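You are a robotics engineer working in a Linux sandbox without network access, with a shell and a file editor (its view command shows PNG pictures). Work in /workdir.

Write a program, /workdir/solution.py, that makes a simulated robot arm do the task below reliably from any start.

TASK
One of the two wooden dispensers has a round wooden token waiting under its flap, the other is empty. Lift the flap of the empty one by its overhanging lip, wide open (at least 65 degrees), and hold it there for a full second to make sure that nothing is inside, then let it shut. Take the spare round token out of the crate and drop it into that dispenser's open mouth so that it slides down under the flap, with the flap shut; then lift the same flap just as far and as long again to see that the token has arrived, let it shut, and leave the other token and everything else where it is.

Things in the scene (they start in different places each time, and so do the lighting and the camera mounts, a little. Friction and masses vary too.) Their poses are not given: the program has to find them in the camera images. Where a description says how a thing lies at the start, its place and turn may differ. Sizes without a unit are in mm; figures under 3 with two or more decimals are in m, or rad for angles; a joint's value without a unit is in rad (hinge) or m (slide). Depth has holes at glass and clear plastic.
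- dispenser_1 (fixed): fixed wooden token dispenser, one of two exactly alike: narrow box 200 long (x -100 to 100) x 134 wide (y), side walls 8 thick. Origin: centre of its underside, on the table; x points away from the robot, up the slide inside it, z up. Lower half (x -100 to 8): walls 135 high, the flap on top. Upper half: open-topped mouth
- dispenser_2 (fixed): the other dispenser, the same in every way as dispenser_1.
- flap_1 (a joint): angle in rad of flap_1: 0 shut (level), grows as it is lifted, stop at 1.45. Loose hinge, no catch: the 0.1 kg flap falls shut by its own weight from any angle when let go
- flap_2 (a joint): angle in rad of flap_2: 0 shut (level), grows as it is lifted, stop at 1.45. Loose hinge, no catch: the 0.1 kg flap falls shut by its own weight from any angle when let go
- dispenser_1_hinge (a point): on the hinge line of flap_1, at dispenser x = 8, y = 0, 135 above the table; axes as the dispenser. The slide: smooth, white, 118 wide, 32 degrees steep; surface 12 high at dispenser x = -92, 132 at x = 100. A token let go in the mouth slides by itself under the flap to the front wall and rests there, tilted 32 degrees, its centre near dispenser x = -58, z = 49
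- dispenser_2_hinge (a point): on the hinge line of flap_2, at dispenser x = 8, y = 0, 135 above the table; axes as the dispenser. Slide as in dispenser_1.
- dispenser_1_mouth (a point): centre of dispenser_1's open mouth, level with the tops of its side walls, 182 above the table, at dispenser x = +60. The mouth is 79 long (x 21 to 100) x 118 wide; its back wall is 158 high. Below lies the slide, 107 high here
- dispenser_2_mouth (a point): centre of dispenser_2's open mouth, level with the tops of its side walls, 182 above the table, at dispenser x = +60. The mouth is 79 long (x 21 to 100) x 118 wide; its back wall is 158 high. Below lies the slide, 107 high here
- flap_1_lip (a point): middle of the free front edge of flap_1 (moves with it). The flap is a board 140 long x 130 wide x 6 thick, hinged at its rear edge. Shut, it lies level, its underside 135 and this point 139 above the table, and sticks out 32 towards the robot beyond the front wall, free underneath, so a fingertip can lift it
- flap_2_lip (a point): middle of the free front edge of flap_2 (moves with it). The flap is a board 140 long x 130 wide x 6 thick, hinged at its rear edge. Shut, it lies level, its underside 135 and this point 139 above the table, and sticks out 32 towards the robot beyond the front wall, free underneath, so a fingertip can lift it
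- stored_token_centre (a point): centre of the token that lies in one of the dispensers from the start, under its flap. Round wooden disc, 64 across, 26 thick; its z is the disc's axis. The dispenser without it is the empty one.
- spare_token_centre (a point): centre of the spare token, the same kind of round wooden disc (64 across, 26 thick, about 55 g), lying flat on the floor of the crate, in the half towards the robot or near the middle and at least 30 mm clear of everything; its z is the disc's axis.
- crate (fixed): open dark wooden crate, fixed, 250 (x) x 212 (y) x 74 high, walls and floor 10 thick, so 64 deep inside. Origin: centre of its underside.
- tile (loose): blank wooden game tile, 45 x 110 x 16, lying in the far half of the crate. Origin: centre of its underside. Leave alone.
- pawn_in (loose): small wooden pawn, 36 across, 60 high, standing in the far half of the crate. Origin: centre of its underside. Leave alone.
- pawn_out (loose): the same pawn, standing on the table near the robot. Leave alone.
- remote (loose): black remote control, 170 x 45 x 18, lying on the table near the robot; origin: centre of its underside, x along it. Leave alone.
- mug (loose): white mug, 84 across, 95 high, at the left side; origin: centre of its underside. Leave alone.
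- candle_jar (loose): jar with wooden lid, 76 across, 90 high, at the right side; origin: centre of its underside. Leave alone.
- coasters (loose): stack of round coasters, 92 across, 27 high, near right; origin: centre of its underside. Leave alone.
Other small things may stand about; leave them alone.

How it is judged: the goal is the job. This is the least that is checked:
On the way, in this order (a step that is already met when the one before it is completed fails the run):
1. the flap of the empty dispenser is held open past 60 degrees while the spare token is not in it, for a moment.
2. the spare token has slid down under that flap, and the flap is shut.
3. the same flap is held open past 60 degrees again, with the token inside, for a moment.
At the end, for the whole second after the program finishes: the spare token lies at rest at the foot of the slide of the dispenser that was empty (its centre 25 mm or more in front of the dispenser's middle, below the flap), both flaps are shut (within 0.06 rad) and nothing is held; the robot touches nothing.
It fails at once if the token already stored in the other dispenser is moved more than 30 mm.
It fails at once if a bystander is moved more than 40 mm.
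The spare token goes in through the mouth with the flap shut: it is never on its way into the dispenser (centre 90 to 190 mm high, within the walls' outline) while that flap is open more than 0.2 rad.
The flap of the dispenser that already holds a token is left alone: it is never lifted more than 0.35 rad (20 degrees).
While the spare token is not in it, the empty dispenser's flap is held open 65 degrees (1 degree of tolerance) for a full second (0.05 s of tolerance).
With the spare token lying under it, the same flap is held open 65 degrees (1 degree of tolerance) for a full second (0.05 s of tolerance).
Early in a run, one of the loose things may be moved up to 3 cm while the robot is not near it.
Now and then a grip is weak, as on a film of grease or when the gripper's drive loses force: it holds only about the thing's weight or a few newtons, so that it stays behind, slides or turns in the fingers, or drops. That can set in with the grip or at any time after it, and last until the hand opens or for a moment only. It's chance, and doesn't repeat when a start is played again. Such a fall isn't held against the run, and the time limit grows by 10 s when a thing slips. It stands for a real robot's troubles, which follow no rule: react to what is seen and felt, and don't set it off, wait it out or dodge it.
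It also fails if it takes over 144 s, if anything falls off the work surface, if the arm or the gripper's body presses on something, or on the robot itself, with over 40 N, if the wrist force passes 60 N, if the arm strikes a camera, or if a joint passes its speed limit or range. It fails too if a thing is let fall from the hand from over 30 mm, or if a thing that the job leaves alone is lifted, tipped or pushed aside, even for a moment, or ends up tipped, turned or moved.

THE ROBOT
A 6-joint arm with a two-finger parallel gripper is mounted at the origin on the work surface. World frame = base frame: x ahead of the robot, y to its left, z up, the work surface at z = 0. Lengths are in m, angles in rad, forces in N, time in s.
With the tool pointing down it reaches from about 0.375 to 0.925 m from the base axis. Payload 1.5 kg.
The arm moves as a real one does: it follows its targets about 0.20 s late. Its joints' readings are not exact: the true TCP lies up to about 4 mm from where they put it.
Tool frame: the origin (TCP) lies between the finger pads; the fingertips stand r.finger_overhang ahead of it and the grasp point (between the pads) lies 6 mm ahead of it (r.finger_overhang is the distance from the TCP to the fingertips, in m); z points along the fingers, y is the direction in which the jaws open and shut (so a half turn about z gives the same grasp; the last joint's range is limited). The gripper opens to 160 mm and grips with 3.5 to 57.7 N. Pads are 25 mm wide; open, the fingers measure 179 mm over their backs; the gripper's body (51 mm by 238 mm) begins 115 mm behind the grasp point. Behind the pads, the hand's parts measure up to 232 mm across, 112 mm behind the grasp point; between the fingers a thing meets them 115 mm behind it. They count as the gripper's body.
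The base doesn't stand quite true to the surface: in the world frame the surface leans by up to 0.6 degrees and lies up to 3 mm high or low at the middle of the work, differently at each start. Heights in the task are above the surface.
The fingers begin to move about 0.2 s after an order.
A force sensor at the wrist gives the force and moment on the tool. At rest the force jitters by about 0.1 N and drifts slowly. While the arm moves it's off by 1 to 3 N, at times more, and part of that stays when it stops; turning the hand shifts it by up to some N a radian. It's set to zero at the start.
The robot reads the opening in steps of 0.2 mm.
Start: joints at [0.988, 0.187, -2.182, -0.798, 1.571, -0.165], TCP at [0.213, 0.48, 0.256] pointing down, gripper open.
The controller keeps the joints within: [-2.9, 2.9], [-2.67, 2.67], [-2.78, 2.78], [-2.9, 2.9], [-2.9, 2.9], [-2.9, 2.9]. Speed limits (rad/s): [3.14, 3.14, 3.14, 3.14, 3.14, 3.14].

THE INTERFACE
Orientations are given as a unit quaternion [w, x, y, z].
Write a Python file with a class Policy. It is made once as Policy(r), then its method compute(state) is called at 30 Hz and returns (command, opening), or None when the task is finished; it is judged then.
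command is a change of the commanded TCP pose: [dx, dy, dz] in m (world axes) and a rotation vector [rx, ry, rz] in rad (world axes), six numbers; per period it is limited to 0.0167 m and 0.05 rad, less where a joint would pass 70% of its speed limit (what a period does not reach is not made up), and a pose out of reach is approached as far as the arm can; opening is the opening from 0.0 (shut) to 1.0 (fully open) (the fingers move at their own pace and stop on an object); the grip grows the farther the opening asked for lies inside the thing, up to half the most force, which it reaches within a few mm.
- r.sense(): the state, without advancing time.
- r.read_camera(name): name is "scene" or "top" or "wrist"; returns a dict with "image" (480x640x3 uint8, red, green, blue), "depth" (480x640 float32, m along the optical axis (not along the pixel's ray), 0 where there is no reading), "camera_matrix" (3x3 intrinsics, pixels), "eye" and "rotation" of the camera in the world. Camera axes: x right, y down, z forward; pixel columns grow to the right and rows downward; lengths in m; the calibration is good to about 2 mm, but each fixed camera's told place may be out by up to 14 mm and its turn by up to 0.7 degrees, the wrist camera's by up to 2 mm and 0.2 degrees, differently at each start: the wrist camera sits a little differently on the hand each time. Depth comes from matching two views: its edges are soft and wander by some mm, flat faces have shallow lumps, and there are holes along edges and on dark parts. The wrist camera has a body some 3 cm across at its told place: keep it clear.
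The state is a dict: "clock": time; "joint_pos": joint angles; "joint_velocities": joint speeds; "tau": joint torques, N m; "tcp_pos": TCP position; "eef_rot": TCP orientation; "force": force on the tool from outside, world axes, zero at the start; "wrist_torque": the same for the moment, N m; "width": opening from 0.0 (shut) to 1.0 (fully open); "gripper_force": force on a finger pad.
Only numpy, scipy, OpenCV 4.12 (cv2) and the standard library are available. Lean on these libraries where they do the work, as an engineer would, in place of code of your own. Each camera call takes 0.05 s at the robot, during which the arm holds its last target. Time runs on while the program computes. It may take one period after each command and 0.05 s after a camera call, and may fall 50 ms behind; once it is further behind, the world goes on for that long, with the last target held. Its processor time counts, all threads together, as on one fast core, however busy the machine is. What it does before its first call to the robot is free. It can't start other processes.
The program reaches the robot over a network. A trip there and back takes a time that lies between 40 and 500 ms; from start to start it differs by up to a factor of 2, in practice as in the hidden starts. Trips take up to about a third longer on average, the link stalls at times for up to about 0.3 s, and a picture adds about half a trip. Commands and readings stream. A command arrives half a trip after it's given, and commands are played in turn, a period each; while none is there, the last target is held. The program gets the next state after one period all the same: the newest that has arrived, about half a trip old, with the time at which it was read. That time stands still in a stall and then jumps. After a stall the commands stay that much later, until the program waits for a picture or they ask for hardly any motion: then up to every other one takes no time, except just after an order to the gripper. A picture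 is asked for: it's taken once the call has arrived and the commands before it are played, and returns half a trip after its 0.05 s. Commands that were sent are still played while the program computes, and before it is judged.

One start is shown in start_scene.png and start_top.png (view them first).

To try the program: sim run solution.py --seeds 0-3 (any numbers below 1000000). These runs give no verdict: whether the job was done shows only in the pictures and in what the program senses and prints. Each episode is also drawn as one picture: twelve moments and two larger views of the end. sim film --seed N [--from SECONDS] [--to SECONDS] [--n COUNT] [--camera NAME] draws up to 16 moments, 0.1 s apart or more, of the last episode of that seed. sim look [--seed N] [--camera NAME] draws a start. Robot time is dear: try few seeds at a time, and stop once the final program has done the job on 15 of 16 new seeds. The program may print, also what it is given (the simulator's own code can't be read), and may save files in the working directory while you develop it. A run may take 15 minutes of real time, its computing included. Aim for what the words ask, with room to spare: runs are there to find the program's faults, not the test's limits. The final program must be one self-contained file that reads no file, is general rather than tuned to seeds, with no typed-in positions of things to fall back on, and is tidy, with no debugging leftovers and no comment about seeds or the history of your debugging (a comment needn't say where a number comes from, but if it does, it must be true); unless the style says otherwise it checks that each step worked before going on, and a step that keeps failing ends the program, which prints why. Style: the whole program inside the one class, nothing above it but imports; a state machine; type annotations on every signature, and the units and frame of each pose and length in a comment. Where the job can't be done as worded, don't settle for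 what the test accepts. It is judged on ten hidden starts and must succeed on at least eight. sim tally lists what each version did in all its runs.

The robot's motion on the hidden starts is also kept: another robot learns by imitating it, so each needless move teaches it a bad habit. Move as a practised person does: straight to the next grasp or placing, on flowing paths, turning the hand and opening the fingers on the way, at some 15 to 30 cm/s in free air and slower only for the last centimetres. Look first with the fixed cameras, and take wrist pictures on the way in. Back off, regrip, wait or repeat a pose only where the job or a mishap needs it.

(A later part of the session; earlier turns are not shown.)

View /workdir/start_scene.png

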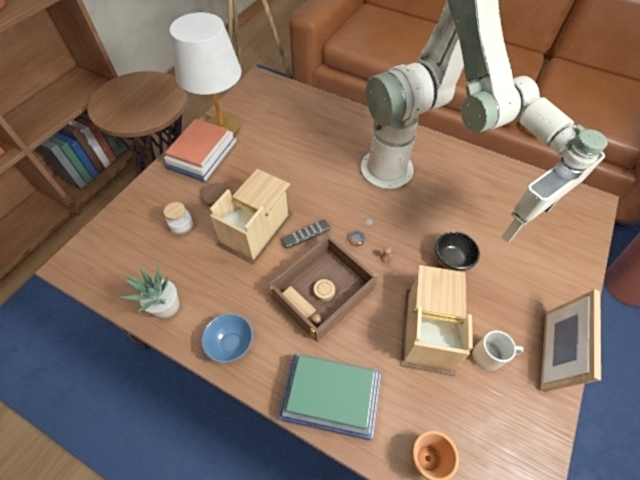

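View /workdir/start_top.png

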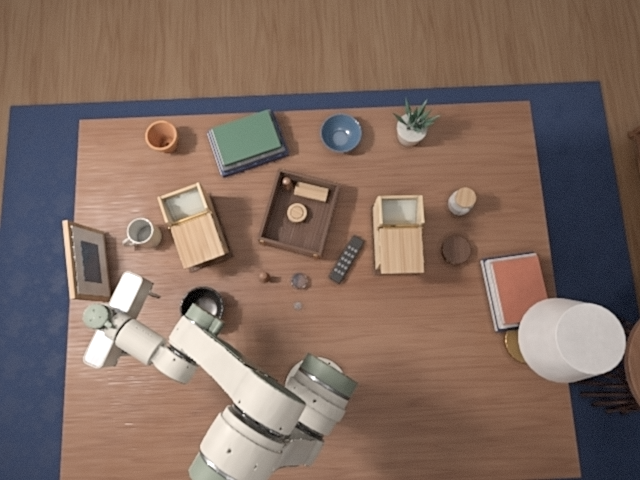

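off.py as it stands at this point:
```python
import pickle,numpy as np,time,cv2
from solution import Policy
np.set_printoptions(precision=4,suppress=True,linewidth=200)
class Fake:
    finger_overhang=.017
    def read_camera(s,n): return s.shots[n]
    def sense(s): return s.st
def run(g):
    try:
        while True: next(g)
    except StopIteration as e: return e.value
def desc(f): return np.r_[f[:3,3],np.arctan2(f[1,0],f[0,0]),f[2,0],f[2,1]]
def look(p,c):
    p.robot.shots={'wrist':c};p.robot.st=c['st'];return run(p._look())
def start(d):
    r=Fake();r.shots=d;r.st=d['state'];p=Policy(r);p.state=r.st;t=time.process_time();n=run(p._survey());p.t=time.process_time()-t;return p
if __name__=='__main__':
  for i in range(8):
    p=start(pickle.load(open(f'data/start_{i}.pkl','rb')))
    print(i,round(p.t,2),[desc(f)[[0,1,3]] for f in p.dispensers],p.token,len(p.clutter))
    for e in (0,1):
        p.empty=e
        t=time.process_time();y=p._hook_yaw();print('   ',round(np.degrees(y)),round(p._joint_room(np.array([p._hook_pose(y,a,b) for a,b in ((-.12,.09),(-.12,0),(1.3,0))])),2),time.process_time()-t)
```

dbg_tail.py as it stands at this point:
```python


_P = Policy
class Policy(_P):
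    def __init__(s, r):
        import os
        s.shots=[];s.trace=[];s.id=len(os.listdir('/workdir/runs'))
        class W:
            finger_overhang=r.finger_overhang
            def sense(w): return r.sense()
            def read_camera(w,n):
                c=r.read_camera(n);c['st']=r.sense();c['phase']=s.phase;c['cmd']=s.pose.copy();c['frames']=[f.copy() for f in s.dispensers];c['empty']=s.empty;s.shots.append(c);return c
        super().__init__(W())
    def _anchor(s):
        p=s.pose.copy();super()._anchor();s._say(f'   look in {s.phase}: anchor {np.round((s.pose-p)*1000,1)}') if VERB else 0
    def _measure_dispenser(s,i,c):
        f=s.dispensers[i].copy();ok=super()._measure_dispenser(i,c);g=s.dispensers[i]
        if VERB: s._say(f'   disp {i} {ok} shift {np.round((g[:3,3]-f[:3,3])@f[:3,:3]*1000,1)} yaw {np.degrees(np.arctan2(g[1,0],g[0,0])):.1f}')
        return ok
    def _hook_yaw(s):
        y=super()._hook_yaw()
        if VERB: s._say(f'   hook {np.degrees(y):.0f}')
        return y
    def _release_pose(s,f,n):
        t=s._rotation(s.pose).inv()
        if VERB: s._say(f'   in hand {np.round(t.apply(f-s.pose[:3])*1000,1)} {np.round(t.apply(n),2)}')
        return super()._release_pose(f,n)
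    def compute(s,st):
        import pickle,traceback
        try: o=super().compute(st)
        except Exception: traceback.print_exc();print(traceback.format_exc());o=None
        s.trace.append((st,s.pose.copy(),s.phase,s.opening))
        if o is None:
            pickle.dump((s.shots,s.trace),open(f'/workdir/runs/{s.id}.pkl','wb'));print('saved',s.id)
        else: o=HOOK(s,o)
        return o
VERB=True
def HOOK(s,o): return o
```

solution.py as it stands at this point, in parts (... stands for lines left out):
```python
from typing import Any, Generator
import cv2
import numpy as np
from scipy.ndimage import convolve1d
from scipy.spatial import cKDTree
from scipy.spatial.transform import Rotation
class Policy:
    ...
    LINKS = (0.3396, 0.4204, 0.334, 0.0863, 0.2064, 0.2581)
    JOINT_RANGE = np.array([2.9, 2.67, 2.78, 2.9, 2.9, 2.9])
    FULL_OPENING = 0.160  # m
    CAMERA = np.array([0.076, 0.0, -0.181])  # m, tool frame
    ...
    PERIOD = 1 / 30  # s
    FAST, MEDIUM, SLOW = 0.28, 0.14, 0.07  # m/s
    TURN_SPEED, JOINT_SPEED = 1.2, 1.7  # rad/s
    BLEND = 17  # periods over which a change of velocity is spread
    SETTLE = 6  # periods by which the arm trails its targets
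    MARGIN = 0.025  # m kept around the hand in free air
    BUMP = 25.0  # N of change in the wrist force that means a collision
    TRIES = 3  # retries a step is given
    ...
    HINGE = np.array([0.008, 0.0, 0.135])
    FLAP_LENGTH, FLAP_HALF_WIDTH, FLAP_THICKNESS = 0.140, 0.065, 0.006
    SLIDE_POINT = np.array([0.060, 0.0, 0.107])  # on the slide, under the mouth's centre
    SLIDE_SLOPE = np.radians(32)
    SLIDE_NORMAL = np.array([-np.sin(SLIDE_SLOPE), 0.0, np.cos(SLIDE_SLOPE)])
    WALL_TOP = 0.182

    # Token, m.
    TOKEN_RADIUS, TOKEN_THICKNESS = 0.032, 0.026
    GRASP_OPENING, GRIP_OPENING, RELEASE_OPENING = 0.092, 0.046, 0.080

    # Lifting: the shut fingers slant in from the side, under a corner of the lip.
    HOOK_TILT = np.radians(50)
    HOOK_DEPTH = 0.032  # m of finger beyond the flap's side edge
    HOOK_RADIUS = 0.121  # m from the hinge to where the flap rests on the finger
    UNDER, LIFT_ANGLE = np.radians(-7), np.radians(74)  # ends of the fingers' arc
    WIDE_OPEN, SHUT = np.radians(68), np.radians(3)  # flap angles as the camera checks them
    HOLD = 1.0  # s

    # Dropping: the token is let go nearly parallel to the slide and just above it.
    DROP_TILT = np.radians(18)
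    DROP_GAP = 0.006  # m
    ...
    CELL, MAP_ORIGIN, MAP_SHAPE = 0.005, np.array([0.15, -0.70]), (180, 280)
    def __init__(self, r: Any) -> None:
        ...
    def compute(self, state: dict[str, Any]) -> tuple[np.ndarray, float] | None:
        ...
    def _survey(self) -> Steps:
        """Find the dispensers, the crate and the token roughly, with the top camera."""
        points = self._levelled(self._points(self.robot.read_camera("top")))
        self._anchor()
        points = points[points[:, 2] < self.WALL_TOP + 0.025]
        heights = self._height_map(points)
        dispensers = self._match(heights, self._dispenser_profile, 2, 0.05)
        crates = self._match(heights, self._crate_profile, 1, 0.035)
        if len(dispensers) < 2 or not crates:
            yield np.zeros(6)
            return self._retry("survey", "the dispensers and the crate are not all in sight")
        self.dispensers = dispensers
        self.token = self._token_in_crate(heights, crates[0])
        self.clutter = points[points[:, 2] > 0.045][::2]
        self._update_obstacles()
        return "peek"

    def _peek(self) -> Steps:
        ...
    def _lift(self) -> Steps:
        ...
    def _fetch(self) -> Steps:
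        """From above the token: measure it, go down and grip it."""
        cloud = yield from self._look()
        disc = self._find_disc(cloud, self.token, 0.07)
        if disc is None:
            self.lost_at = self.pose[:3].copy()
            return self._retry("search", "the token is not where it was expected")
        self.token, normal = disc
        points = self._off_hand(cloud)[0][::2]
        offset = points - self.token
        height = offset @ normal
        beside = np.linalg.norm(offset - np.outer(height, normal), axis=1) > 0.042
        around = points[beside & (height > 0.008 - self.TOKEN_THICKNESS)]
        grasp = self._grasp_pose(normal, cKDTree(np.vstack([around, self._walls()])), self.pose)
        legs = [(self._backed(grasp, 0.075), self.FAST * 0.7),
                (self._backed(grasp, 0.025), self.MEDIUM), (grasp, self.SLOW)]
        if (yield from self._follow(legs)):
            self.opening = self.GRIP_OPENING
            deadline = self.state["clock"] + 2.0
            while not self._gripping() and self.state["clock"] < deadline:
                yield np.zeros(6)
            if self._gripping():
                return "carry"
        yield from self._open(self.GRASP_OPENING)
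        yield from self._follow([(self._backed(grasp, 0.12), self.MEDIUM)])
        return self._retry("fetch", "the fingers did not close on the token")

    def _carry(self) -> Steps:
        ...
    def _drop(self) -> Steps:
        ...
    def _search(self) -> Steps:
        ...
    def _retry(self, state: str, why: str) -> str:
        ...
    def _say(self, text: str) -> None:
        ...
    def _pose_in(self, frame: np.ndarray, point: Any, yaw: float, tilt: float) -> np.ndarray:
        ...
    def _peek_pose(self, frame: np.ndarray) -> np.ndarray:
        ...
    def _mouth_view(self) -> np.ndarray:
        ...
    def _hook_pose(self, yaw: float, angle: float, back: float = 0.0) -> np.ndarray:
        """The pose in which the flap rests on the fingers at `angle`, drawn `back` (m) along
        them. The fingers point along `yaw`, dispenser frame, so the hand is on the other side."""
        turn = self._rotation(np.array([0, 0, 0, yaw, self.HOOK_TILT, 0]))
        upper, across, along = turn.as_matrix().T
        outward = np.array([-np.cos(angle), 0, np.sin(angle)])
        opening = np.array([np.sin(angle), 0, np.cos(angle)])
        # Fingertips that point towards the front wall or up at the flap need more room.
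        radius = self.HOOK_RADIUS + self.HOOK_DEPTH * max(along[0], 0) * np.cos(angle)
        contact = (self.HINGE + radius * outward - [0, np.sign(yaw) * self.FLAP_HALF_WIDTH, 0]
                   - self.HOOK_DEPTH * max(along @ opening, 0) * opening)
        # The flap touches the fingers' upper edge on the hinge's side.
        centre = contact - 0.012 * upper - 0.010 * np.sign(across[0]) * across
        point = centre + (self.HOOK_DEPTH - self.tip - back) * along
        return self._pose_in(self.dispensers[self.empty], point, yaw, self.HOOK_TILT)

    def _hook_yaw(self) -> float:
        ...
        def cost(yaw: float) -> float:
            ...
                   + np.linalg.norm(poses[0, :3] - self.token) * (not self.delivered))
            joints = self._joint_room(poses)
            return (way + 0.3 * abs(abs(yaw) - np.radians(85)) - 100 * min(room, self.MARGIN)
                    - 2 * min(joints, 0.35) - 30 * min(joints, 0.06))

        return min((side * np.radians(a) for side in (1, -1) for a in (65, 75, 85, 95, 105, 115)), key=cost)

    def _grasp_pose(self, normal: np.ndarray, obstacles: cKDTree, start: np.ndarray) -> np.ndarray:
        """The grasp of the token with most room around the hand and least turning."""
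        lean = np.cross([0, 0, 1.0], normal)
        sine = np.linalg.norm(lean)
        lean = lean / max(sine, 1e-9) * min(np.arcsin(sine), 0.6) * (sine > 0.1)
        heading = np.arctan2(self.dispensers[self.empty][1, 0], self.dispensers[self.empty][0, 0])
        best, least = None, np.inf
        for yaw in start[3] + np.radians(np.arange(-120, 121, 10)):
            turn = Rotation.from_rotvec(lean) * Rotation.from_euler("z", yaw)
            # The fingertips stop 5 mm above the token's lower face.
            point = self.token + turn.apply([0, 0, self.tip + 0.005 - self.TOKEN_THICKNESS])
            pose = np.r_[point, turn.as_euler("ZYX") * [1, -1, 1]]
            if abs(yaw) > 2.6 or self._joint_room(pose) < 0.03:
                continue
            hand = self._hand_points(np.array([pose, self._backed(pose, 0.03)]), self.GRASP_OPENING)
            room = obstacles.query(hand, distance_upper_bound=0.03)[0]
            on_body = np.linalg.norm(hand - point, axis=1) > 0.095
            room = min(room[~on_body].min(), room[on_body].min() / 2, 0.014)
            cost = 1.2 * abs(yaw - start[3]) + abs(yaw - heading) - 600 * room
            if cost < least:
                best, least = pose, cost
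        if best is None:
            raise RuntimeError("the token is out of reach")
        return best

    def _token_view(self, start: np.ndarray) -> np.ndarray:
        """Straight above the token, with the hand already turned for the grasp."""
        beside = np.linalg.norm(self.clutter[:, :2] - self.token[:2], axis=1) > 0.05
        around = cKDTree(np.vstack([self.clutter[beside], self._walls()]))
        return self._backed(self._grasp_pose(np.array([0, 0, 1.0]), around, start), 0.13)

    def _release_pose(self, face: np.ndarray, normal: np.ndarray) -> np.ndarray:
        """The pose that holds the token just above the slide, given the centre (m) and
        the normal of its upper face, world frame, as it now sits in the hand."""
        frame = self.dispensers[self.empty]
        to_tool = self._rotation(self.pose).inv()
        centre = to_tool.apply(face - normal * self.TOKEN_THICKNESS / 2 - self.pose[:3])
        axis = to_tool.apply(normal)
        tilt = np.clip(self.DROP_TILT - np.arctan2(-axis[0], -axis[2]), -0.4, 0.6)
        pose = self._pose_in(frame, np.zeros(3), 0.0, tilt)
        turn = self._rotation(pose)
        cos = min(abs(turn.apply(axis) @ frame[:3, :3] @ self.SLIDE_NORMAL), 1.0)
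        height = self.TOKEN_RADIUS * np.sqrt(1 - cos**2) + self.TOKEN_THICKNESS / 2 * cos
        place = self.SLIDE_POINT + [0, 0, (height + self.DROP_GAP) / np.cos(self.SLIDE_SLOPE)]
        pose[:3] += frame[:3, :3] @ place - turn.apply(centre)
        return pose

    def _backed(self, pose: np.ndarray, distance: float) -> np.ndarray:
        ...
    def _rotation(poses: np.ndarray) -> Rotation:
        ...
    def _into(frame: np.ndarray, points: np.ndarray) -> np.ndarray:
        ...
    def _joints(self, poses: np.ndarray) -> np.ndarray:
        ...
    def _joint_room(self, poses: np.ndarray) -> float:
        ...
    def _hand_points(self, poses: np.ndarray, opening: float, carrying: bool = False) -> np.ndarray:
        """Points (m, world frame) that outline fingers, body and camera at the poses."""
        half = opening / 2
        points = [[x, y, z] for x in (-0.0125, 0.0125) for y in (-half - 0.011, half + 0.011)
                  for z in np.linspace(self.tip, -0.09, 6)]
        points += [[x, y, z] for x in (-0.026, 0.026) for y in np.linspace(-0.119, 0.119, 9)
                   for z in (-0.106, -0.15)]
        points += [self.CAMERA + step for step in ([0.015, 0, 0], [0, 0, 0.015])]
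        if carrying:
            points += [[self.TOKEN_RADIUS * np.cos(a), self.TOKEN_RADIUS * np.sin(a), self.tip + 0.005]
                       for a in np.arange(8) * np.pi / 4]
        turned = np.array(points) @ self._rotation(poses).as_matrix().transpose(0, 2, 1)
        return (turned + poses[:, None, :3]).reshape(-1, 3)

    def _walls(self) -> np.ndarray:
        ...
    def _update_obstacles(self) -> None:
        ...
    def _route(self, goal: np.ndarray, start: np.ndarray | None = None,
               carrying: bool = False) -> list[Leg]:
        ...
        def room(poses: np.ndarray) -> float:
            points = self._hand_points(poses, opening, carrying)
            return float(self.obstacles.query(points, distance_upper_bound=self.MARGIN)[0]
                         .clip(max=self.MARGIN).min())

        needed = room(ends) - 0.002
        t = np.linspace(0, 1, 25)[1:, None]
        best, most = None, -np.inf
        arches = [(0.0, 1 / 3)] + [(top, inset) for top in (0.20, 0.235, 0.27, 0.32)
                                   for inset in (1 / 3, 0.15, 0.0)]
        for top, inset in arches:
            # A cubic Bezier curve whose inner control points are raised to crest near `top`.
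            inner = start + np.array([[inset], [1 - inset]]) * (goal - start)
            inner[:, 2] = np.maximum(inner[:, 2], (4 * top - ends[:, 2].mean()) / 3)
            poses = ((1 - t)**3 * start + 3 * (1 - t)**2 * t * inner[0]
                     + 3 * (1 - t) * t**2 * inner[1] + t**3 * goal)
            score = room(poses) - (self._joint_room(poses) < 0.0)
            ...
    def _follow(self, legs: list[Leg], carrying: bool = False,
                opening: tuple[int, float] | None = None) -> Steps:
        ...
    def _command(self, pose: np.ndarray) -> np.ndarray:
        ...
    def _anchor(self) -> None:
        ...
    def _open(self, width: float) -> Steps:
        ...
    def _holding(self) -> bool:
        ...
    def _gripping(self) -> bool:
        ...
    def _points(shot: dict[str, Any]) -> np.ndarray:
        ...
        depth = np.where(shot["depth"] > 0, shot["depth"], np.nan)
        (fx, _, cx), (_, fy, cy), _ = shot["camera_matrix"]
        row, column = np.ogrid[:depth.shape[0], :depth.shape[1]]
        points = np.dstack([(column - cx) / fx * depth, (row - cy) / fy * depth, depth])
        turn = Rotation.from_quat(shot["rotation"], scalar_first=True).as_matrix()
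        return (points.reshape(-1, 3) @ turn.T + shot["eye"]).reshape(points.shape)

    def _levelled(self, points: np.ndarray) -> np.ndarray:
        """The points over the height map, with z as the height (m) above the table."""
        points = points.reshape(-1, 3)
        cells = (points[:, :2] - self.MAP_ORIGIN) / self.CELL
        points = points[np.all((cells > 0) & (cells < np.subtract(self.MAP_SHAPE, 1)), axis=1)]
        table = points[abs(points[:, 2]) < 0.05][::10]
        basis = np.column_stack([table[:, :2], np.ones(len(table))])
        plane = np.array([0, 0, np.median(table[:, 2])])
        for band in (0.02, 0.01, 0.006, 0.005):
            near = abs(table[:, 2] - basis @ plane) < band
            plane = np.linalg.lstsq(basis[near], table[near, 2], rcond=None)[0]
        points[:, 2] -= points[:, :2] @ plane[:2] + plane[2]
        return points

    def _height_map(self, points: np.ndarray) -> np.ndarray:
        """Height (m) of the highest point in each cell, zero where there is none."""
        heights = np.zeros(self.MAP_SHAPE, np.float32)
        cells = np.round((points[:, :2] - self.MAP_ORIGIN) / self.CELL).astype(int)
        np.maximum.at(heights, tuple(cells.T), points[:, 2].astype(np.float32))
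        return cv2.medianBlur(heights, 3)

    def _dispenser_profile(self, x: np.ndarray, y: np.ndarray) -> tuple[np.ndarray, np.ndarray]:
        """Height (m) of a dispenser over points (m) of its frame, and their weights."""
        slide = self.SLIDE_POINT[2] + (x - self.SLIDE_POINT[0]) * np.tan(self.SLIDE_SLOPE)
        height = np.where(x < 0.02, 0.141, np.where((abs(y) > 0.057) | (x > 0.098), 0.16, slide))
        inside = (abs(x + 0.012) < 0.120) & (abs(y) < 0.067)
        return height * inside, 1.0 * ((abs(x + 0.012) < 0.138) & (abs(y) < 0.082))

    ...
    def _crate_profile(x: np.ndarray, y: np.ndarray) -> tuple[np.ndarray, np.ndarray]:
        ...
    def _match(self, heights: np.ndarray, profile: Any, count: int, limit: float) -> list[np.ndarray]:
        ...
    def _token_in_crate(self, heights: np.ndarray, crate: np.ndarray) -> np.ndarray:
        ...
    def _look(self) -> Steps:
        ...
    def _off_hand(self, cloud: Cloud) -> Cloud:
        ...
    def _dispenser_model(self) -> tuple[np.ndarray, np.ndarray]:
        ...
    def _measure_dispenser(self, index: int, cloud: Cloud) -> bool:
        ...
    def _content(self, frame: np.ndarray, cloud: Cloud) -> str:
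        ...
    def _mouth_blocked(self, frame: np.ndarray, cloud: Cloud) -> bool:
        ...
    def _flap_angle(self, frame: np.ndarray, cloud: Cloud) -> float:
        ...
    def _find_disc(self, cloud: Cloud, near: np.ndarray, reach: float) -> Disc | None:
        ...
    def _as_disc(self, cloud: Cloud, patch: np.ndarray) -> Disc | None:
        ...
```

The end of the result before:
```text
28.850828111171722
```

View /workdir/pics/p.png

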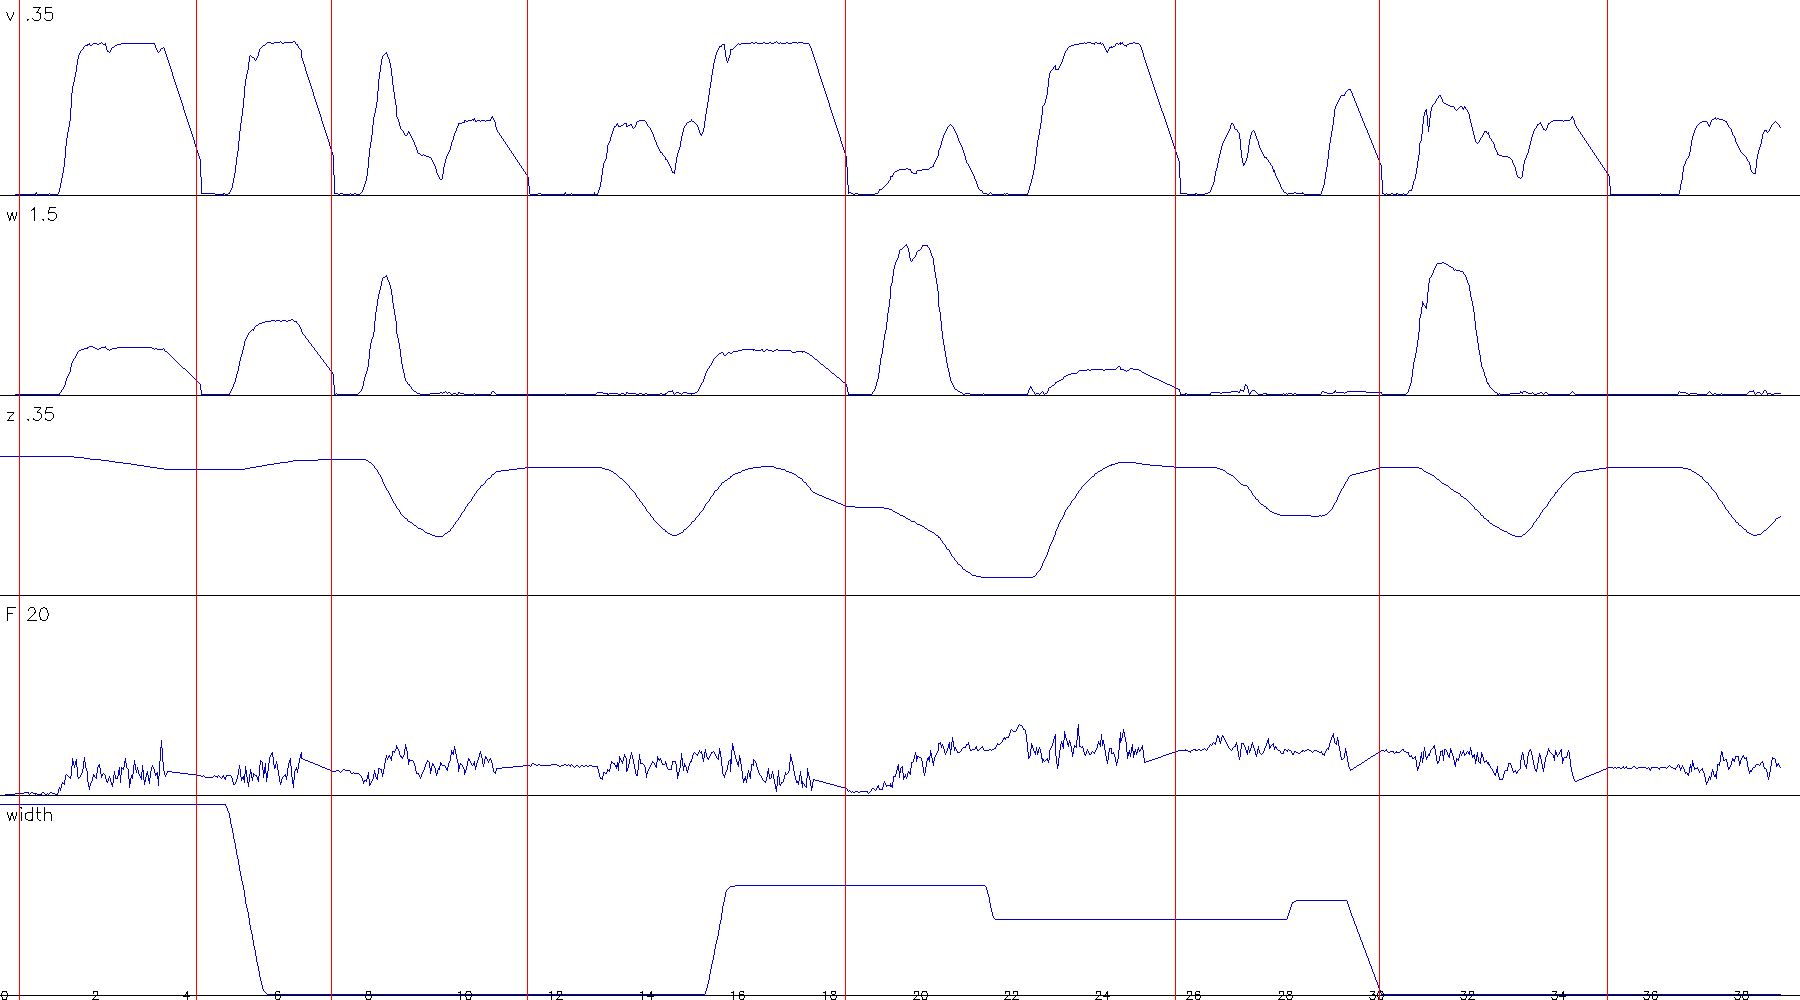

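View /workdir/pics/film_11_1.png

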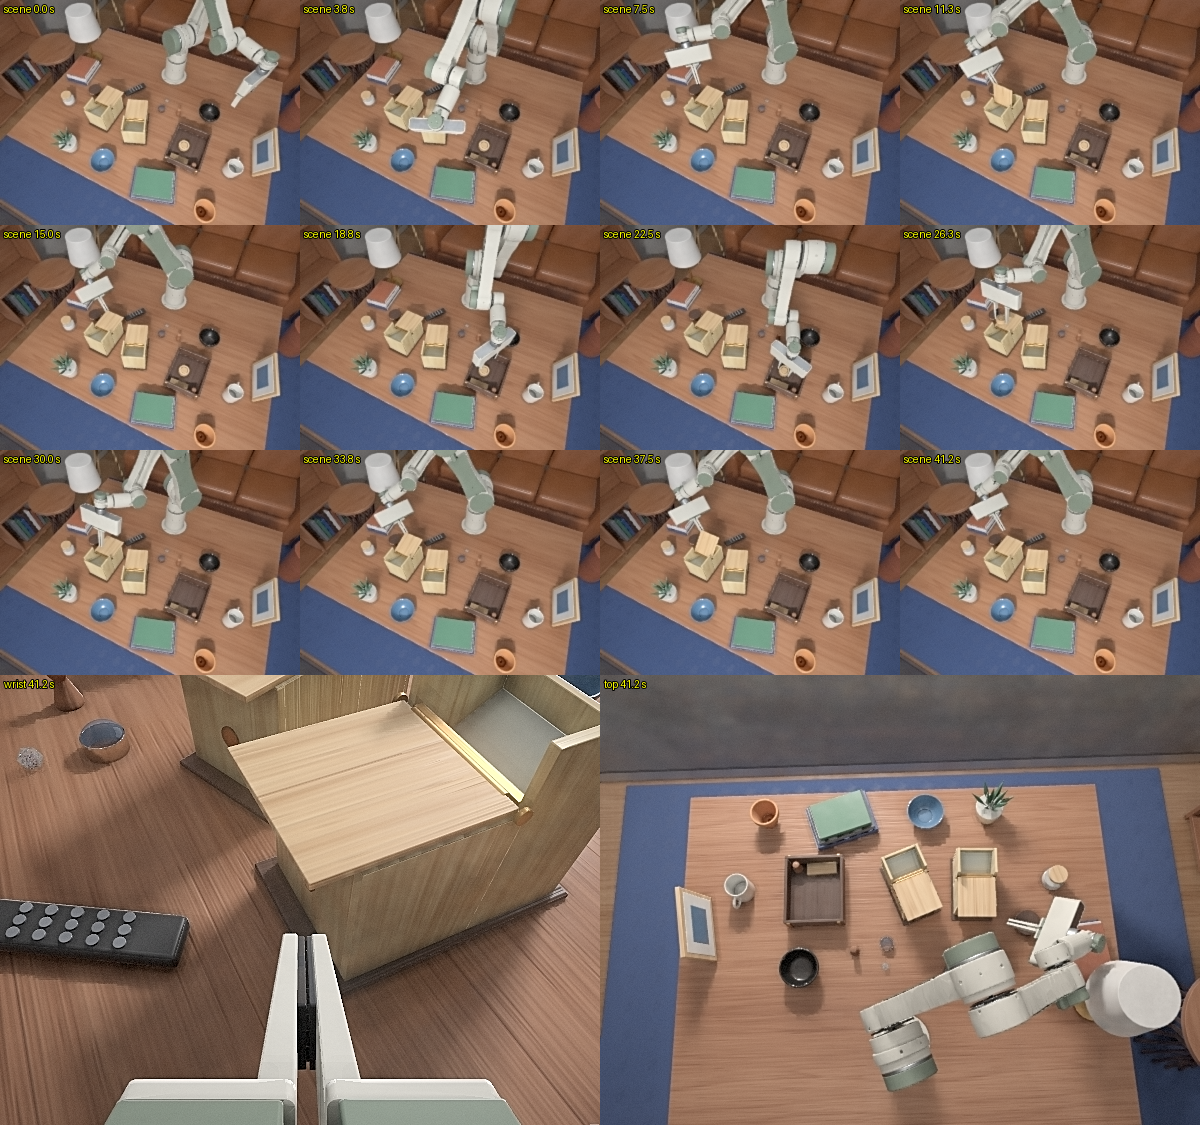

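```bash
cd /workdir; cat > d3.py <<'E'
from off import *
from scipy.spatial import cKDTree
sh,tr=pickle.load(open('runs/1.pkl','rb'))
p=Policy(Fake())
im=[]
for i in range(8):
    d=pickle.load(open(f'data/start_{i}.pkl','rb'))
    for n in ('top','scene'):
        P=p._points(d[n]).reshape(-1,3);L=P[(P[:,2]>.2)&(P[:,1]<-.45)&(P[:,1]>-.95)&(P[:,0]>0)&(P[:,0]<.5)];print(i,n,np.percentile(L,[1,99],axis=0).T.ravel())
P=p._points(sh[0]).reshape(-1,3);P=P[np.isfinite(P[:,0])&(P[:,2]>.04)&(abs(P[:,1])<.95)&(P[:,0]>-.3)&(P[:,0]<1.05)]
I=np.zeros((700,1000,3),np.uint8);c=cv2.applyColorMap(np.clip(P[:,2]/.6*255,0,255).astype(np.uint8)[:,None],cv2.COLORMAP_TURBO)[:,0]
px=lambda q:(int(500-q[1]*500),int(540-q[0]*500))
for q,k in zip(P,c): cv2.circle(I,px(q),1,k.tolist(),-1)
poses=np.array([t[1] for t in tr]);J=p._joints(poses);C=poses[:,:3]-p._rotation(poses).apply([0,0,.2581]);s=J[:,1]-J[:,2]+J[:,3]
W=C-.2064*np.c_[np.sin(s)*np.cos(J[:,0]),np.sin(s)*np.sin(J[:,0]),np.cos(s)]
for a,b in zip(C[::5],W[::5]): cv2.line(I,px(a),px(b),(255,255,255))
L=cKDTree(P[(P[:,2]>.2)&(P[:,1]<-.45)]);print(L.query(C)[0].min(),L.query(W)[0].min(),C[-1],W[-1])
cv2.imwrite('pics/z.png',I)
print(np.degrees(sh[4]['cmd'][3]),[np.degrees(t[1][3]) for t in tr if t[2]=='carry'][0])
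E
python3 d3.py
```

View /workdir/pics/z.png

```text
0 top [ 0.0256  0.2216 -0.7509 -0.5703  0.2346  0.4302]
0 scene [ 0.0381  0.2148 -0.7493 -0.5721  0.2551  0.4296]
1 top [ 0.0385  0.2338 -0.7516 -0.5678  0.2381  0.4322]
1 scene [ 0.0533  0.2258 -0.7331 -0.5602  0.235   0.4055]
2 top [ 0.0081  0.1979 -0.751  -0.5689  0.2313  0.417 ]
2 scene [ 0.0447  0.2205 -0.7601 -0.5781  0.2619  0.4375]
3 top [ 0.0137  0.2103 -0.7415 -0.5473  0.2339  0.4188]
3 scene [ 0.0563  0.2366 -0.7638 -0.5691  0.236   0.4105]
4 top [ 0.0207  0.2195 -0.7654 -0.5837  0.2375  0.4304]
4 scene [ 0.0544  0.2324 -0.7538 -0.5743  0.2363  0.4132]
5 top [ 0.0151  0.2129 -0.7549 -0.5714  0.2275  0.4152]
5 scene [ 0.0596  0.2408 -0.7635 -0.5799  0.2549  0.4287]
6 top [ 0.0296  0.2261 -0.7591 -0.5792  0.2286  0.4192]
6 scene [ 0.0368  0.2139 -0.747  -0.5628  0.2471  0.4205]
7 top [ 0.0219  0.2211 -0.7605 -0.5783  0.236   0.4372]
7 scene [ 0.0632  0.2442 -0.7553 -0.5792  0.2584  0.4268]
0.09680994556211756 0.196720923697314 [ 0.2925 -0.5639  0.3251] [ 0.239  -0.4138  0.4563]
63.08095634008207 -16.939992810492477
```

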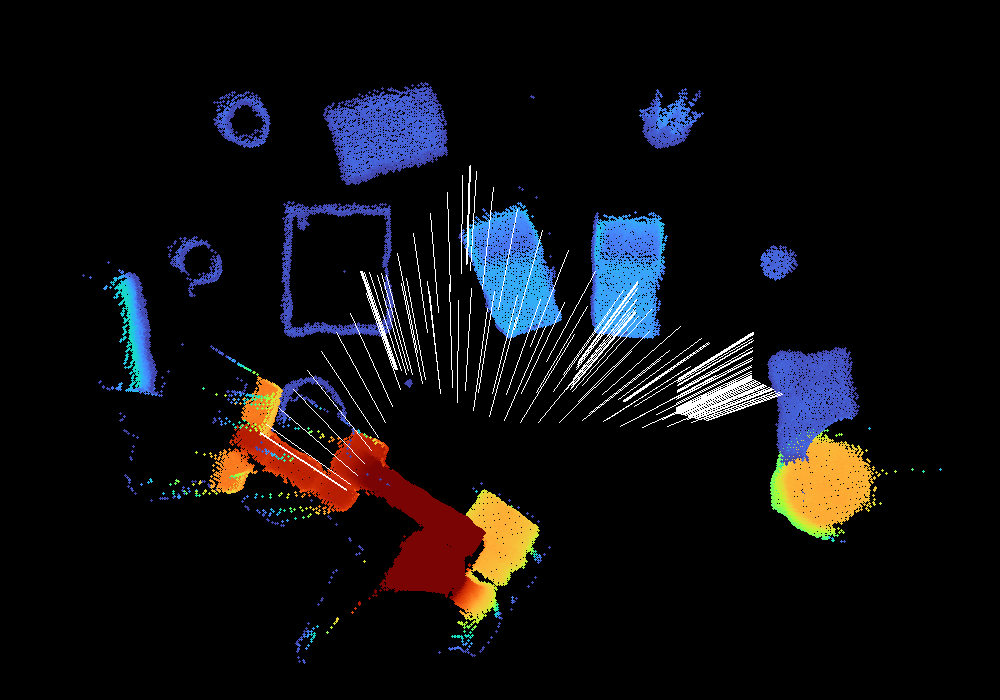

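```bash
cd /workdir; python3 - <<'E'
s=open('solution.py').read()
def rep(a,b,n=1):
    global s
    assert s.count(a)==n,(a,s.count(a));s=s.replace(a,b)
rep('''        points = self._levelled(self._points(self.robot.read_camera("top")))
        self._anchor()
        points = points[points[:, 2] < self.WALL_TOP + 0.025]
        heights = self._height_map(points)
''','''        shot = self.robot.read_camera("top")
        self._anchor()
        points = self._off_arm(self._levelled(shot))
        heights = self._height_map(points[points[:, 2] < self.WALL_TOP + 0.025])
''')
rep('''        self.clutter = points[points[:, 2] > 0.045][::2]
''','''        raised = np.argwhere(heights > 0.021)
        tops = np.column_stack([self.MAP_ORIGIN + raised * self.CELL, heights[tuple(raised.T)]])
        self.clutter = np.vstack([tops, points[points[:, 2] > self.WALL_TOP][::2]])
''')
a=s.index("    def _levelled(");b=s.index("    def _dispenser_profile(")
s=s[:a]+'''    def _levelled(self, shot: dict[str, Any]) -> np.ndarray:
        """The picture's points (m, world frame) within reach, z being height above the table."""
        depth = np.where(shot["depth"] > 0, shot["depth"], cv2.medianBlur(shot["depth"], 3))
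        jump = cv2.morphologyEx(depth, cv2.MORPH_GRADIENT, np.ones((3, 3)))
        points = self._points(shot)[(jump < 0.08) & (shot["depth"] > 0)]
        points = points[(np.hypot(points[:, 0], points[:, 1]) < 1.05) & (points[:, 2] > -0.05)]
        table = points[(points[:, 2] < 0.05) & (points[:, 0] > self.MAP_ORIGIN[0])][::10]
        basis = np.column_stack([table[:, :2], np.ones(len(table))])
        plane = np.array([0, 0, np.median(table[:, 2])])
        for band in (0.02, 0.01, 0.006, 0.005):
            near = abs(table[:, 2] - basis @ plane) < band
            plane = np.linalg.lstsq(basis[near], table[near, 2], rcond=None)[0]
        points[:, 2] -= points[:, :2] @ plane[:2] + plane[2]
        return points

    def _off_arm(self, points: np.ndarray) -> np.ndarray:
        """`points` (m, world frame) without the high ones between the base and the hand."""
        radius = np.linalg.norm(self.pose[:2])
        outward = self.pose[:2] / radius
        along, across = points[:, :2] @ outward, points[:, :2] @ [-outward[1], outward[0]]
        arm = (along > -0.25) & (along < radius + 0.13) & (abs(across) < 0.25)
        return points[~(arm & (points[:, 2] > 0.11))]

    def _height_map(self, points: np.ndarray) -> np.ndarray:
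        """Height (m) of the highest point in each cell, zero where there is none."""
        heights = np.zeros(self.MAP_SHAPE, np.float32)
        cells = np.round((points[:, :2] - self.MAP_ORIGIN) / self.CELL).astype(int)
        on_map = np.all((cells >= 0) & (cells < self.MAP_SHAPE), axis=1)
        np.maximum.at(heights, tuple(cells[on_map].T), points[on_map, 2].astype(np.float32))
        return cv2.medianBlur(heights, 3)

'''+s[b:]
rep("arm = (along > -0.25) & (along < radius + 0.13) & (abs(across) < 0.25)\n        return points[~(arm & (points[:, 2] > 0.11))]",
    "arm = (along > -0.25) & (along < radius + 0.13) & (abs(across) < 0.22)\n        return points[~(arm & (points[:, 2] > np.where(along < 0.2, 0.0, self.WALL_TOP)))]")
rep('"""`points` (m, world frame) without the high ones between the base and the hand."""','"""`points` (m, world frame) without those on the base or high up along the arm."""')
rep('''        if carrying:
            points += [[self.TOKEN''','''        points += [[0.055 * np.cos(a), 0.055 * np.sin(a), z]
                   for a in np.arange(6) * np.pi / 3 for z in (-0.24, -0.33)]
        if carrying:
            points += [[self.TOKEN''')
rep("outline fingers, body and camera at","outline fingers, body, camera and wrist at")
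rep("0.092, 0.046, 0.080","0.086, 0.046, 0.080")
rep("HOOK_TILT = np.radians(50)","HOOK_TILT = np.radians(43)")
rep("HOOK_DEPTH = 0.032","HOOK_DEPTH = 0.033")
rep("np.radians(-7), np.radians(74)","np.radians(-7.5), np.radians(75)")
rep('''        opening = np.array([np.sin(angle), 0, np.cos(angle)])
        # Fingertips that point towards the front wall or up at the flap need more room.
''','''        # Fingertips that point towards the front wall need more room.
''')
rep('''        contact = (self.HINGE + radius * outward - [0, np.sign(yaw) * self.FLAP_HALF_WIDTH, 0]
                   - self.HOOK_DEPTH * max(along @ opening, 0) * opening)
''','''        contact = self.HINGE + radius * outward - [0, np.sign(yaw) * self.FLAP_HALF_WIDTH, 0]
''')
rep('''    def _grasp_pose(self, normal: np.ndarray, obstacles: cKDTree, start: np.ndarray) -> np.ndarray:
        """The grasp of the token with most room around the hand and least turning."""''','''    def _grasp_pose(self, normal: np.ndarray, obstacles: cKDTree, start: np.ndarray,
                    enough: float) -> np.ndarray:
        """The grasp with `enough` room (m) round the fingers, or the most, and least turning."""''')
rep("room[on_body].min() / 2, 0.014)","room[on_body].min() / 2, enough)")
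rep("distance_upper_bound=0.03)[0]\n            on_body","distance_upper_bound=2 * enough)[0]\n            on_body")
rep("cKDTree(np.vstack([around, self._walls()])), self.pose)","cKDTree(np.vstack([around, self._walls()])), self.pose, 0.008)")
rep("around, start), 0.13)","around, start, 0.016), 0.13)")
rep("self.token[:2], axis=1) > 0.05\n","self.token[:2], axis=1) > 0.047\n")
open('solution.py','w').write(s)
E
python3 off.py | head -24; cat > mc.py <<'E'
from off import *
from scipy.spatial.transform import Rotation as R
from scipy.spatial import cKDTree
import sys
d=pickle.load(open('data/start_7.pkl','rb'));p=start(d);base=p.clutter[(p.clutter[:,2]>.12)|(p.clutter[:,0]>.78)|(abs(p.clutter[:,1])>.55)];p0=p.pose.copy()
print(len(base),base[(base[:,2]>.12)&(abs(base[:,1])<.5)&(base[:,0]<.75)][::3])
rng=np.random.default_rng(1)
def F(b,r,w):
    f=np.eye(4);f[:3,:3]=R.from_euler('z',b+w,degrees=True).as_matrix();f[:2,3]=r*np.cos(np.radians(b)),r*np.sin(np.radians(b));return f
res=[]
while len(res)<200:
    s=rng.choice([-1,1]);fs=[F(s*rng.uniform(18,35),rng.uniform(.54,.68),rng.uniform(-38,38)),F(rng.uniform(-10,10),rng.uniform(.54,.66),rng.uniform(-25,25))]
    m=p.model[p.model[:,2]>.01][::5];a,b=[m@f[:3,:3].T+f[:3,3] for f in fs]
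    if cKDTree(a).query(b)[0].min()<.04: continue
    p.dispensers=fs;p.clutter=base;p._update_obstacles();p.empty=rng.integers(2);p.token=np.array([.52,-s*.28,.036]);p.state=dict(d['state'])
    pk=min([p._peek_pose(f) for f in fs],key=lambda v:np.linalg.norm(v[:3]-p0[:3])+(p._joint_room(v)<.1));p.pose=pk;p.opening=0;p.state['width']=0.
    y=p._hook_yaw();ps=np.array([p._hook_pose(y,a,b) for a,b in ((p.UNDER,.09),(p.UNDER,.045),(p.UNDER,0),(.6,0),(p.LIFT_ANGLE,0))])
    h=p._hand_points(ps,0);o=abs(p._into(fs[p.empty],h)[:,1])>.1
    try:
        t=time.process_time();rs=[p._route(pk,p0),p._route(ps[0],pk),p._route(ps[0],p._mouth_view()),p._route(p._token_view(ps[0]),ps[0])];t=time.process_time()-t
        Q=np.array([q for r in rs for q,_ in r]);rr=p.obstacles.query(p._hand_points(Q,0))[0].min();jr=p._joint_room(Q);top=Q[:,2].max()
    except RuntimeError as e: rr=jr=top=-1
    res.append((*desc(fs[p.empty])[[0,1,3]],np.degrees(y),p._joint_room(ps),p.obstacles.query(h[o])[0].min(),p._joint_room(pk),rr,jr,top,t))
res=np.array(res);print(np.percentile(res,[0,2,10,50,100],axis=0))
for k in (4,5,7,8): print(res[np.argsort(res[:,k])[:4]])
E
python3 mc.py
```

```text
0 0.49 [array([0.61  , 0.    , 0.1222]), array([ 0.485 , -0.295 , -0.6109])] [0.545 0.245 0.036] 9249
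    -85 0.37 0.0076213560000000236
    -85 0.43 0.006522584999999914
1 0.46 [array([ 0.52  ,  0.18  , -0.1222]), array([ 0.62  , -0.03  , -0.2443])] [ 0.575 -0.32   0.036] 8740
    -85 0.4 0.006934175000000042
    85 0.36 0.006853965999999989
2 0.48 [array([ 0.605 ,  0.27  , -0.1222]), array([ 0.555 ,  0.08  , -0.1222])] [ 0.525 -0.225  0.036] 8599
    -85 0.39 0.0075419860000001115
    105 0.39 0.006766315000000134
3 0.47 [array([ 0.54  , -0.02  ,  0.3665]), array([ 0.54, -0.25,  0.  ])] [0.535 0.3   0.036] 8995
    -115 0.25 0.008857377
    65 0.43 0.007303655999999936
4 0.47 [array([ 0.6   , -0.22  , -0.1222]), array([ 0.57  , -0.005 , -0.1222])] [0.505 0.26  0.036] 9047
    85 0.38 0.007688165999999885
    -85 0.49 0.007012395999999921
5 0.47 [array([0.485 , 0.32  , 0.1222]), array([ 0.55  ,  0.08  , -0.1222])] [ 0.545 -0.275  0.036] 8781
    -85 0.41 0.007177895999999961
    105 0.38 0.006932835000000193
6 0.47 [array([ 0.565, -0.35 ,  0.   ]), array([0.6   , 0.045 , 0.1222])] [0.575 0.3   0.036] 9139
    -105 0.41 0.006726275000000115
    -85 0.41 0.0064708949999996435
7 0.47 [array([ 0.52  , -0.32  , -0.2443]), array([0.545, 0.245, 0.   ])] [ 0.515 -0.045  0.036] 9195
    -95 0.33 0.0075446360000004375
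    -85 0.45 0.006333145000000151
6884 []
[[   0.4646   -0.3609   -1.1132 -115.        0.1307    0.0176    0.3456    0.023     0.0067    0.2499    0.0161]
 [   0.4726   -0.3504   -0.9796 -115.        0.2515    0.0249    0.3922    0.0231    0.0279    0.2499    0.0174]
 [   0.5055   -0.2883   -0.5243 -106.        0.3327    0.0334    0.5715    0.024     0.111     0.2499    0.0182]
 [   0.5647   -0.0139    0.0159  -85.        0.4149    0.0392    0.8668    0.0277    0.2503    0.2499    0.0193]
 [   0.656     0.3838    1.1934  115.        0.6703    0.0406    1.223     0.0309    0.5596    0.27      0.0289]]
[[   0.4691   -0.2805    0.0591 -115.        0.1307    0.0318    0.9407    0.0281    0.0071    0.2499    0.0161]
 [   0.5144   -0.196     0.1284 -115.        0.2066    0.0334    0.9       0.0303    0.0567    0.2499    0.0199]
 [   0.5122    0.2908    1.1533 -115.        0.2298    0.0334    1.0916    0.0254    0.0185    0.2499    0.0211]
 [   0.5026    0.3177    1.1934 -115.        0.2509    0.0334    1.0638    0.0263    0.0067    0.2499    0.0206]]
[[   0.5214   -0.238    -1.0449  -75.        0.4149    0.0176    0.5728    0.0268    0.1988    0.2499    0.0214]
 [   0.5088   -0.2094   -0.7116  -65.        0.4184    0.024     0.7817    0.0242    0.2356    0.2499    0.0215]
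 [   0.6041   -0.2176    0.0441 -115.        0.5424    0.0245    1.1036    0.0271    0.3673    0.2499    0.0217]
 [   0.5257    0.2468   -0.0163  115.        0.3795    0.0247    1.0337    0.0265    0.1271    0.2499    0.0218]]
[[  0.6173  -0.0678  -0.0478 -85.       0.454    0.0397   0.8981   0.023    0.3298   0.2499   0.0201]
 [  0.579   -0.0412  -0.1255  85.       0.4071   0.0392   1.1944   0.023    0.1945   0.2499   0.0182]
 [  0.5548  -0.199   -0.535   95.       0.415    0.0377   0.7757   0.023    0.1935   0.2499   0.0223]
 [  0.5945  -0.0592   0.1802  75.       0.4239   0.0406   1.108    0.0231   0.3771   0.2499   0.018 ]]
[[   0.5026    0.3177    1.1934 -115.        0.2509    0.0334    1.0638    0.0263    0.0067    0.2499    0.0206]
 [   0.4691   -0.2805    0.0591 -115.        0.1307    0.0318    0.9407    0.0281    0.0071    0.2499    0.0161]
 [   0.5122    0.2908    1.1533 -115.        0.2298    0.0334    1.0916    0.0254    0.0185    0.2499    0.0211]
 [   0.5354   -0.2918   -1.1132  115.        0.3154    0.0334    1.1433    0.0288    0.026     0.27      0.0289]]
```

```bash
cd /workdir; python3 - <<'E'
s=open('solution.py').read()
def rep(a,b,n=1):
    global s
    assert s.count(a)==n,(a,s.count(a));s=s.replace(a,b)
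rep('''            points = self._hand_points(poses, opening, carrying)
            return float(self.obstacles.query(points, distance_upper_bound=self.MARGIN)[0]
                         .clip(max=self.MARGIN).min())
''','''            """Free space (m) round the hand; a joint near its limit counts as lack of it."""
            points = self._hand_points(poses, opening, carrying)
            free = self.obstacles.query(points, distance_upper_bound=self.MARGIN)[0].min()
            return min(free, self.MARGIN, 0.006 + 0.4 * self._joint_room(poses))
''')
rep("score = room(poses) - (self._joint_room(poses) < 0.0)","score = room(poses)")
open('solution.py','w').write(s)
d=open('dbg_tail.py').read()
d=d.replace("s.id=len(os.listdir('/workdir/runs'))","s.id=None").replace("            pickle.dump((s.shots","            s.id=int(abs(s.shots[0]['eye'][:2].sum()*1e6))%100000\n            pickle.dump((s.shots")
d=d.replace("s._say(f'   look in {s.phase}: anchor {np.round((s.pose-p)*1000,1)}') if VERB else 0","s._say(f'   look in {s.phase}: anchor {np.round((s.pose-p)*1000,1)}') if VERB and len(s.shots)>2 and abs(s.pose-p)[:3].max()>.0015 else 0")
d=d.replace("    def _release_pose","""    def _grasp_pose(s,*a):
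        g=super()._grasp_pose(*a);s._say(f'   grasp yaw {np.degrees(g[3]):.0f} token {np.round(s.token,3)}');return g
    def _content(s,f,c):
        p,n=s._off_hand(c);l=s._into(f,p);h=(l-s.SLIDE_POINT)@s.SLIDE_NORMAL;foot=(l[:,0]>-.085)&(l[:,0]<-.015)&(abs(l[:,1])<.052)
        s._say(f'   raised {np.sum(foot&(h>.008)&(h<.032)&np.isfinite(n[:,0]))} bare {np.sum(foot&(abs(h)<.005)&(l[:,0]<-.04)&(abs(l[:,1])<.025))}');return super()._content(f,c)
    def _release_pose""")
open('dbg_tail.py','w').write(d)
E
cat solution.py dbg_tail.py > dbg.py; sim run dbg.py --seeds 2-5
```

```text
seed 2: ran (9.52 s, 0.17 s of it while the program computed)
  peaks (forces smoothed over 0.04 s; joint_speed as a share of its limit): {'wrist_N': 1.37, 'joint_speed': 0.22}
  printed:
    [  3.9 s]    disp 0 False shift [0. 0. 0.] yaw -14.0
    [  3.9 s] the dispenser is not where the top camera saw it; going to 'peek'
    [  5.2 s]    disp 0 False shift [0. 0. 0.] yaw -14.0
    [  5.2 s] the dispenser is not where the top camera saw it; going to 'peek'
    [  6.7 s]    disp 0 False shift [0. 0. 0.] yaw -14.0
    [  6.7 s] the dispenser is not where the top camera saw it; going to 'peek'
    [  8.1 s]    disp 0 False shift [0. 0. 0.] yaw -14.0
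    [  8.1 s] giving up in state 'peek': the dispenser is not where the top camera saw it
    saved 1590
seed 3: ran (42.45 s, 0.25 s of it while the program computed)
  peaks (forces smoothed over 0.04 s; joint_speed as a share of its limit): {'wrist_N': 5.75, 'joint_speed': 0.54}
  printed:
    [  4.9 s]    disp 0 True shift [-6.  16.3  1.6] yaw -11.4
    [  4.9 s]    raised 185 bare 12
    [  4.9 s] token seen down the slide: the empty one is at (0.60, -0.20)
    [  4.9 s]    hook 85
    [  7.6 s]    disp 1 True shift [-0.5 -5.2  0.7] yaw -8.0
    [ 12.2 s]    raised 0 bare 472
    [ 13.1 s] flap held at 73 degrees, nothing inside
    [ 13.1 s]    grasp yaw 27 token [0.503 0.277 0.038]
    [ 19.0 s]    grasp yaw -53 token [0.498 0.274 0.038]
    [ 26.2 s]    disp 1 True shift [ 0.1  1.2 -0.6] yaw -8.0
    [ 26.2 s]    in hand [ 0.5 -1.  -4.5] [ 0.    0.01 -1.  ]
    [ 31.1 s] token let go and gone down the slide
    [ 31.1 s]    hook 85
    [ 36.3 s]    raised 578 bare 18
    [ 37.1 s] flap held at 73 degrees, token inside
    [ 40.9 s] done: the token has arrived and the flap is shut
    saved 90090
seed 4: ran (39.14 s, 0.23 s of it while the program computed)
  peaks (forces smoothed over 0.04 s; joint_speed as a share of its limit): {'wrist_N': 5.56, 'joint_speed': 0.55}
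  printed:
    [  4.0 s]    disp 0 True shift [-5.6  2.5  2.6] yaw -10.1
    [  4.0 s]    raised 193 bare 61
    [  4.0 s] token seen down the slide: the empty one is at (0.56, 0.09)
    [  4.0 s]    hook 105
    [  6.8 s]    look in lift: anchor [ 1.6  0.6  3.2  1.2  2.6 -1.3]
    [  6.8 s]    disp 1 True shift [5.5 2.1 1.2] yaw -7.6
    [ 11.5 s]    look in lift: anchor [-1.4 -0.1 -1.5 -2.9 -0.7  4.5]
    [ 11.5 s]    raised 0 bare 94
    [ 12.3 s] flap held at 73 degrees, nothing inside
    [ 12.3 s]    grasp yaw 97 token [ 0.525 -0.216  0.039]
    [ 16.6 s]    grasp yaw -13 token [ 0.538 -0.217  0.04 ]
    [ 23.3 s]    disp 1 True shift [ 0.4 -1.2 -0.9] yaw -7.5
    [ 23.3 s]    in hand [ 0.3  0.8 -4.2] [ 0.  0. -1.]
    [ 27.7 s] token let go and gone down the slide
    [ 27.7 s]    hook 105
    [ 33.1 s]    raised 117 bare 24
    [ 34.1 s] flap held at 73 degrees, token inside
    [ 37.6 s] done: the token has arrived and the flap is shut
    saved 87541
seed 5: ran (38.52 s, 0.31 s of it while the program computed)
  peaks (forces smoothed over 0.04 s; joint_speed as a share of its limit): {'wrist_N': 5.53, 'joint_speed': 0.54}
  printed:
    [  3.5 s]    disp 0 True shift [-7.2  9.4  0.7] yaw 11.3
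    [  3.5 s]    raised 0 bare 176
    [  3.5 s] nothing seen down the slide: the empty one is at (0.48, 0.33)
    [  3.5 s]    hook -85
    [  8.8 s]    raised 0 bare 244
    [  9.7 s] flap held at 74 degrees, nothing inside
    [  9.7 s]    grasp yaw -74 token [ 0.536 -0.268  0.037]
    [ 15.9 s]    grasp yaw 16 token [ 0.545 -0.272  0.032]
    [ 23.3 s]    disp 0 True shift [-0.  -0.7  0.5] yaw 11.6
    [ 23.3 s]    in hand [ 1.3  1.5 -5.4] [-0.01  0.01 -1.  ]
    [ 27.6 s] token let go and gone down the slide
    [ 27.6 s]    hook -85
    [ 32.6 s]    raised 382 bare 3
    [ 33.5 s] flap held at 73 degrees, token inside
    [ 37.0 s] done: the token has arrived and the flap is shut
    saved 94075
seed 2 drawn, picture: /workdir/pics/film_15_2.png
seed 3 drawn, picture: /workdir/pics/film_15_3.png
seed 4 drawn, picture: /workdir/pics/film_15_4.png
seed 5 drawn, picture: /workdir/pics/film_15_5.png
4 run
```

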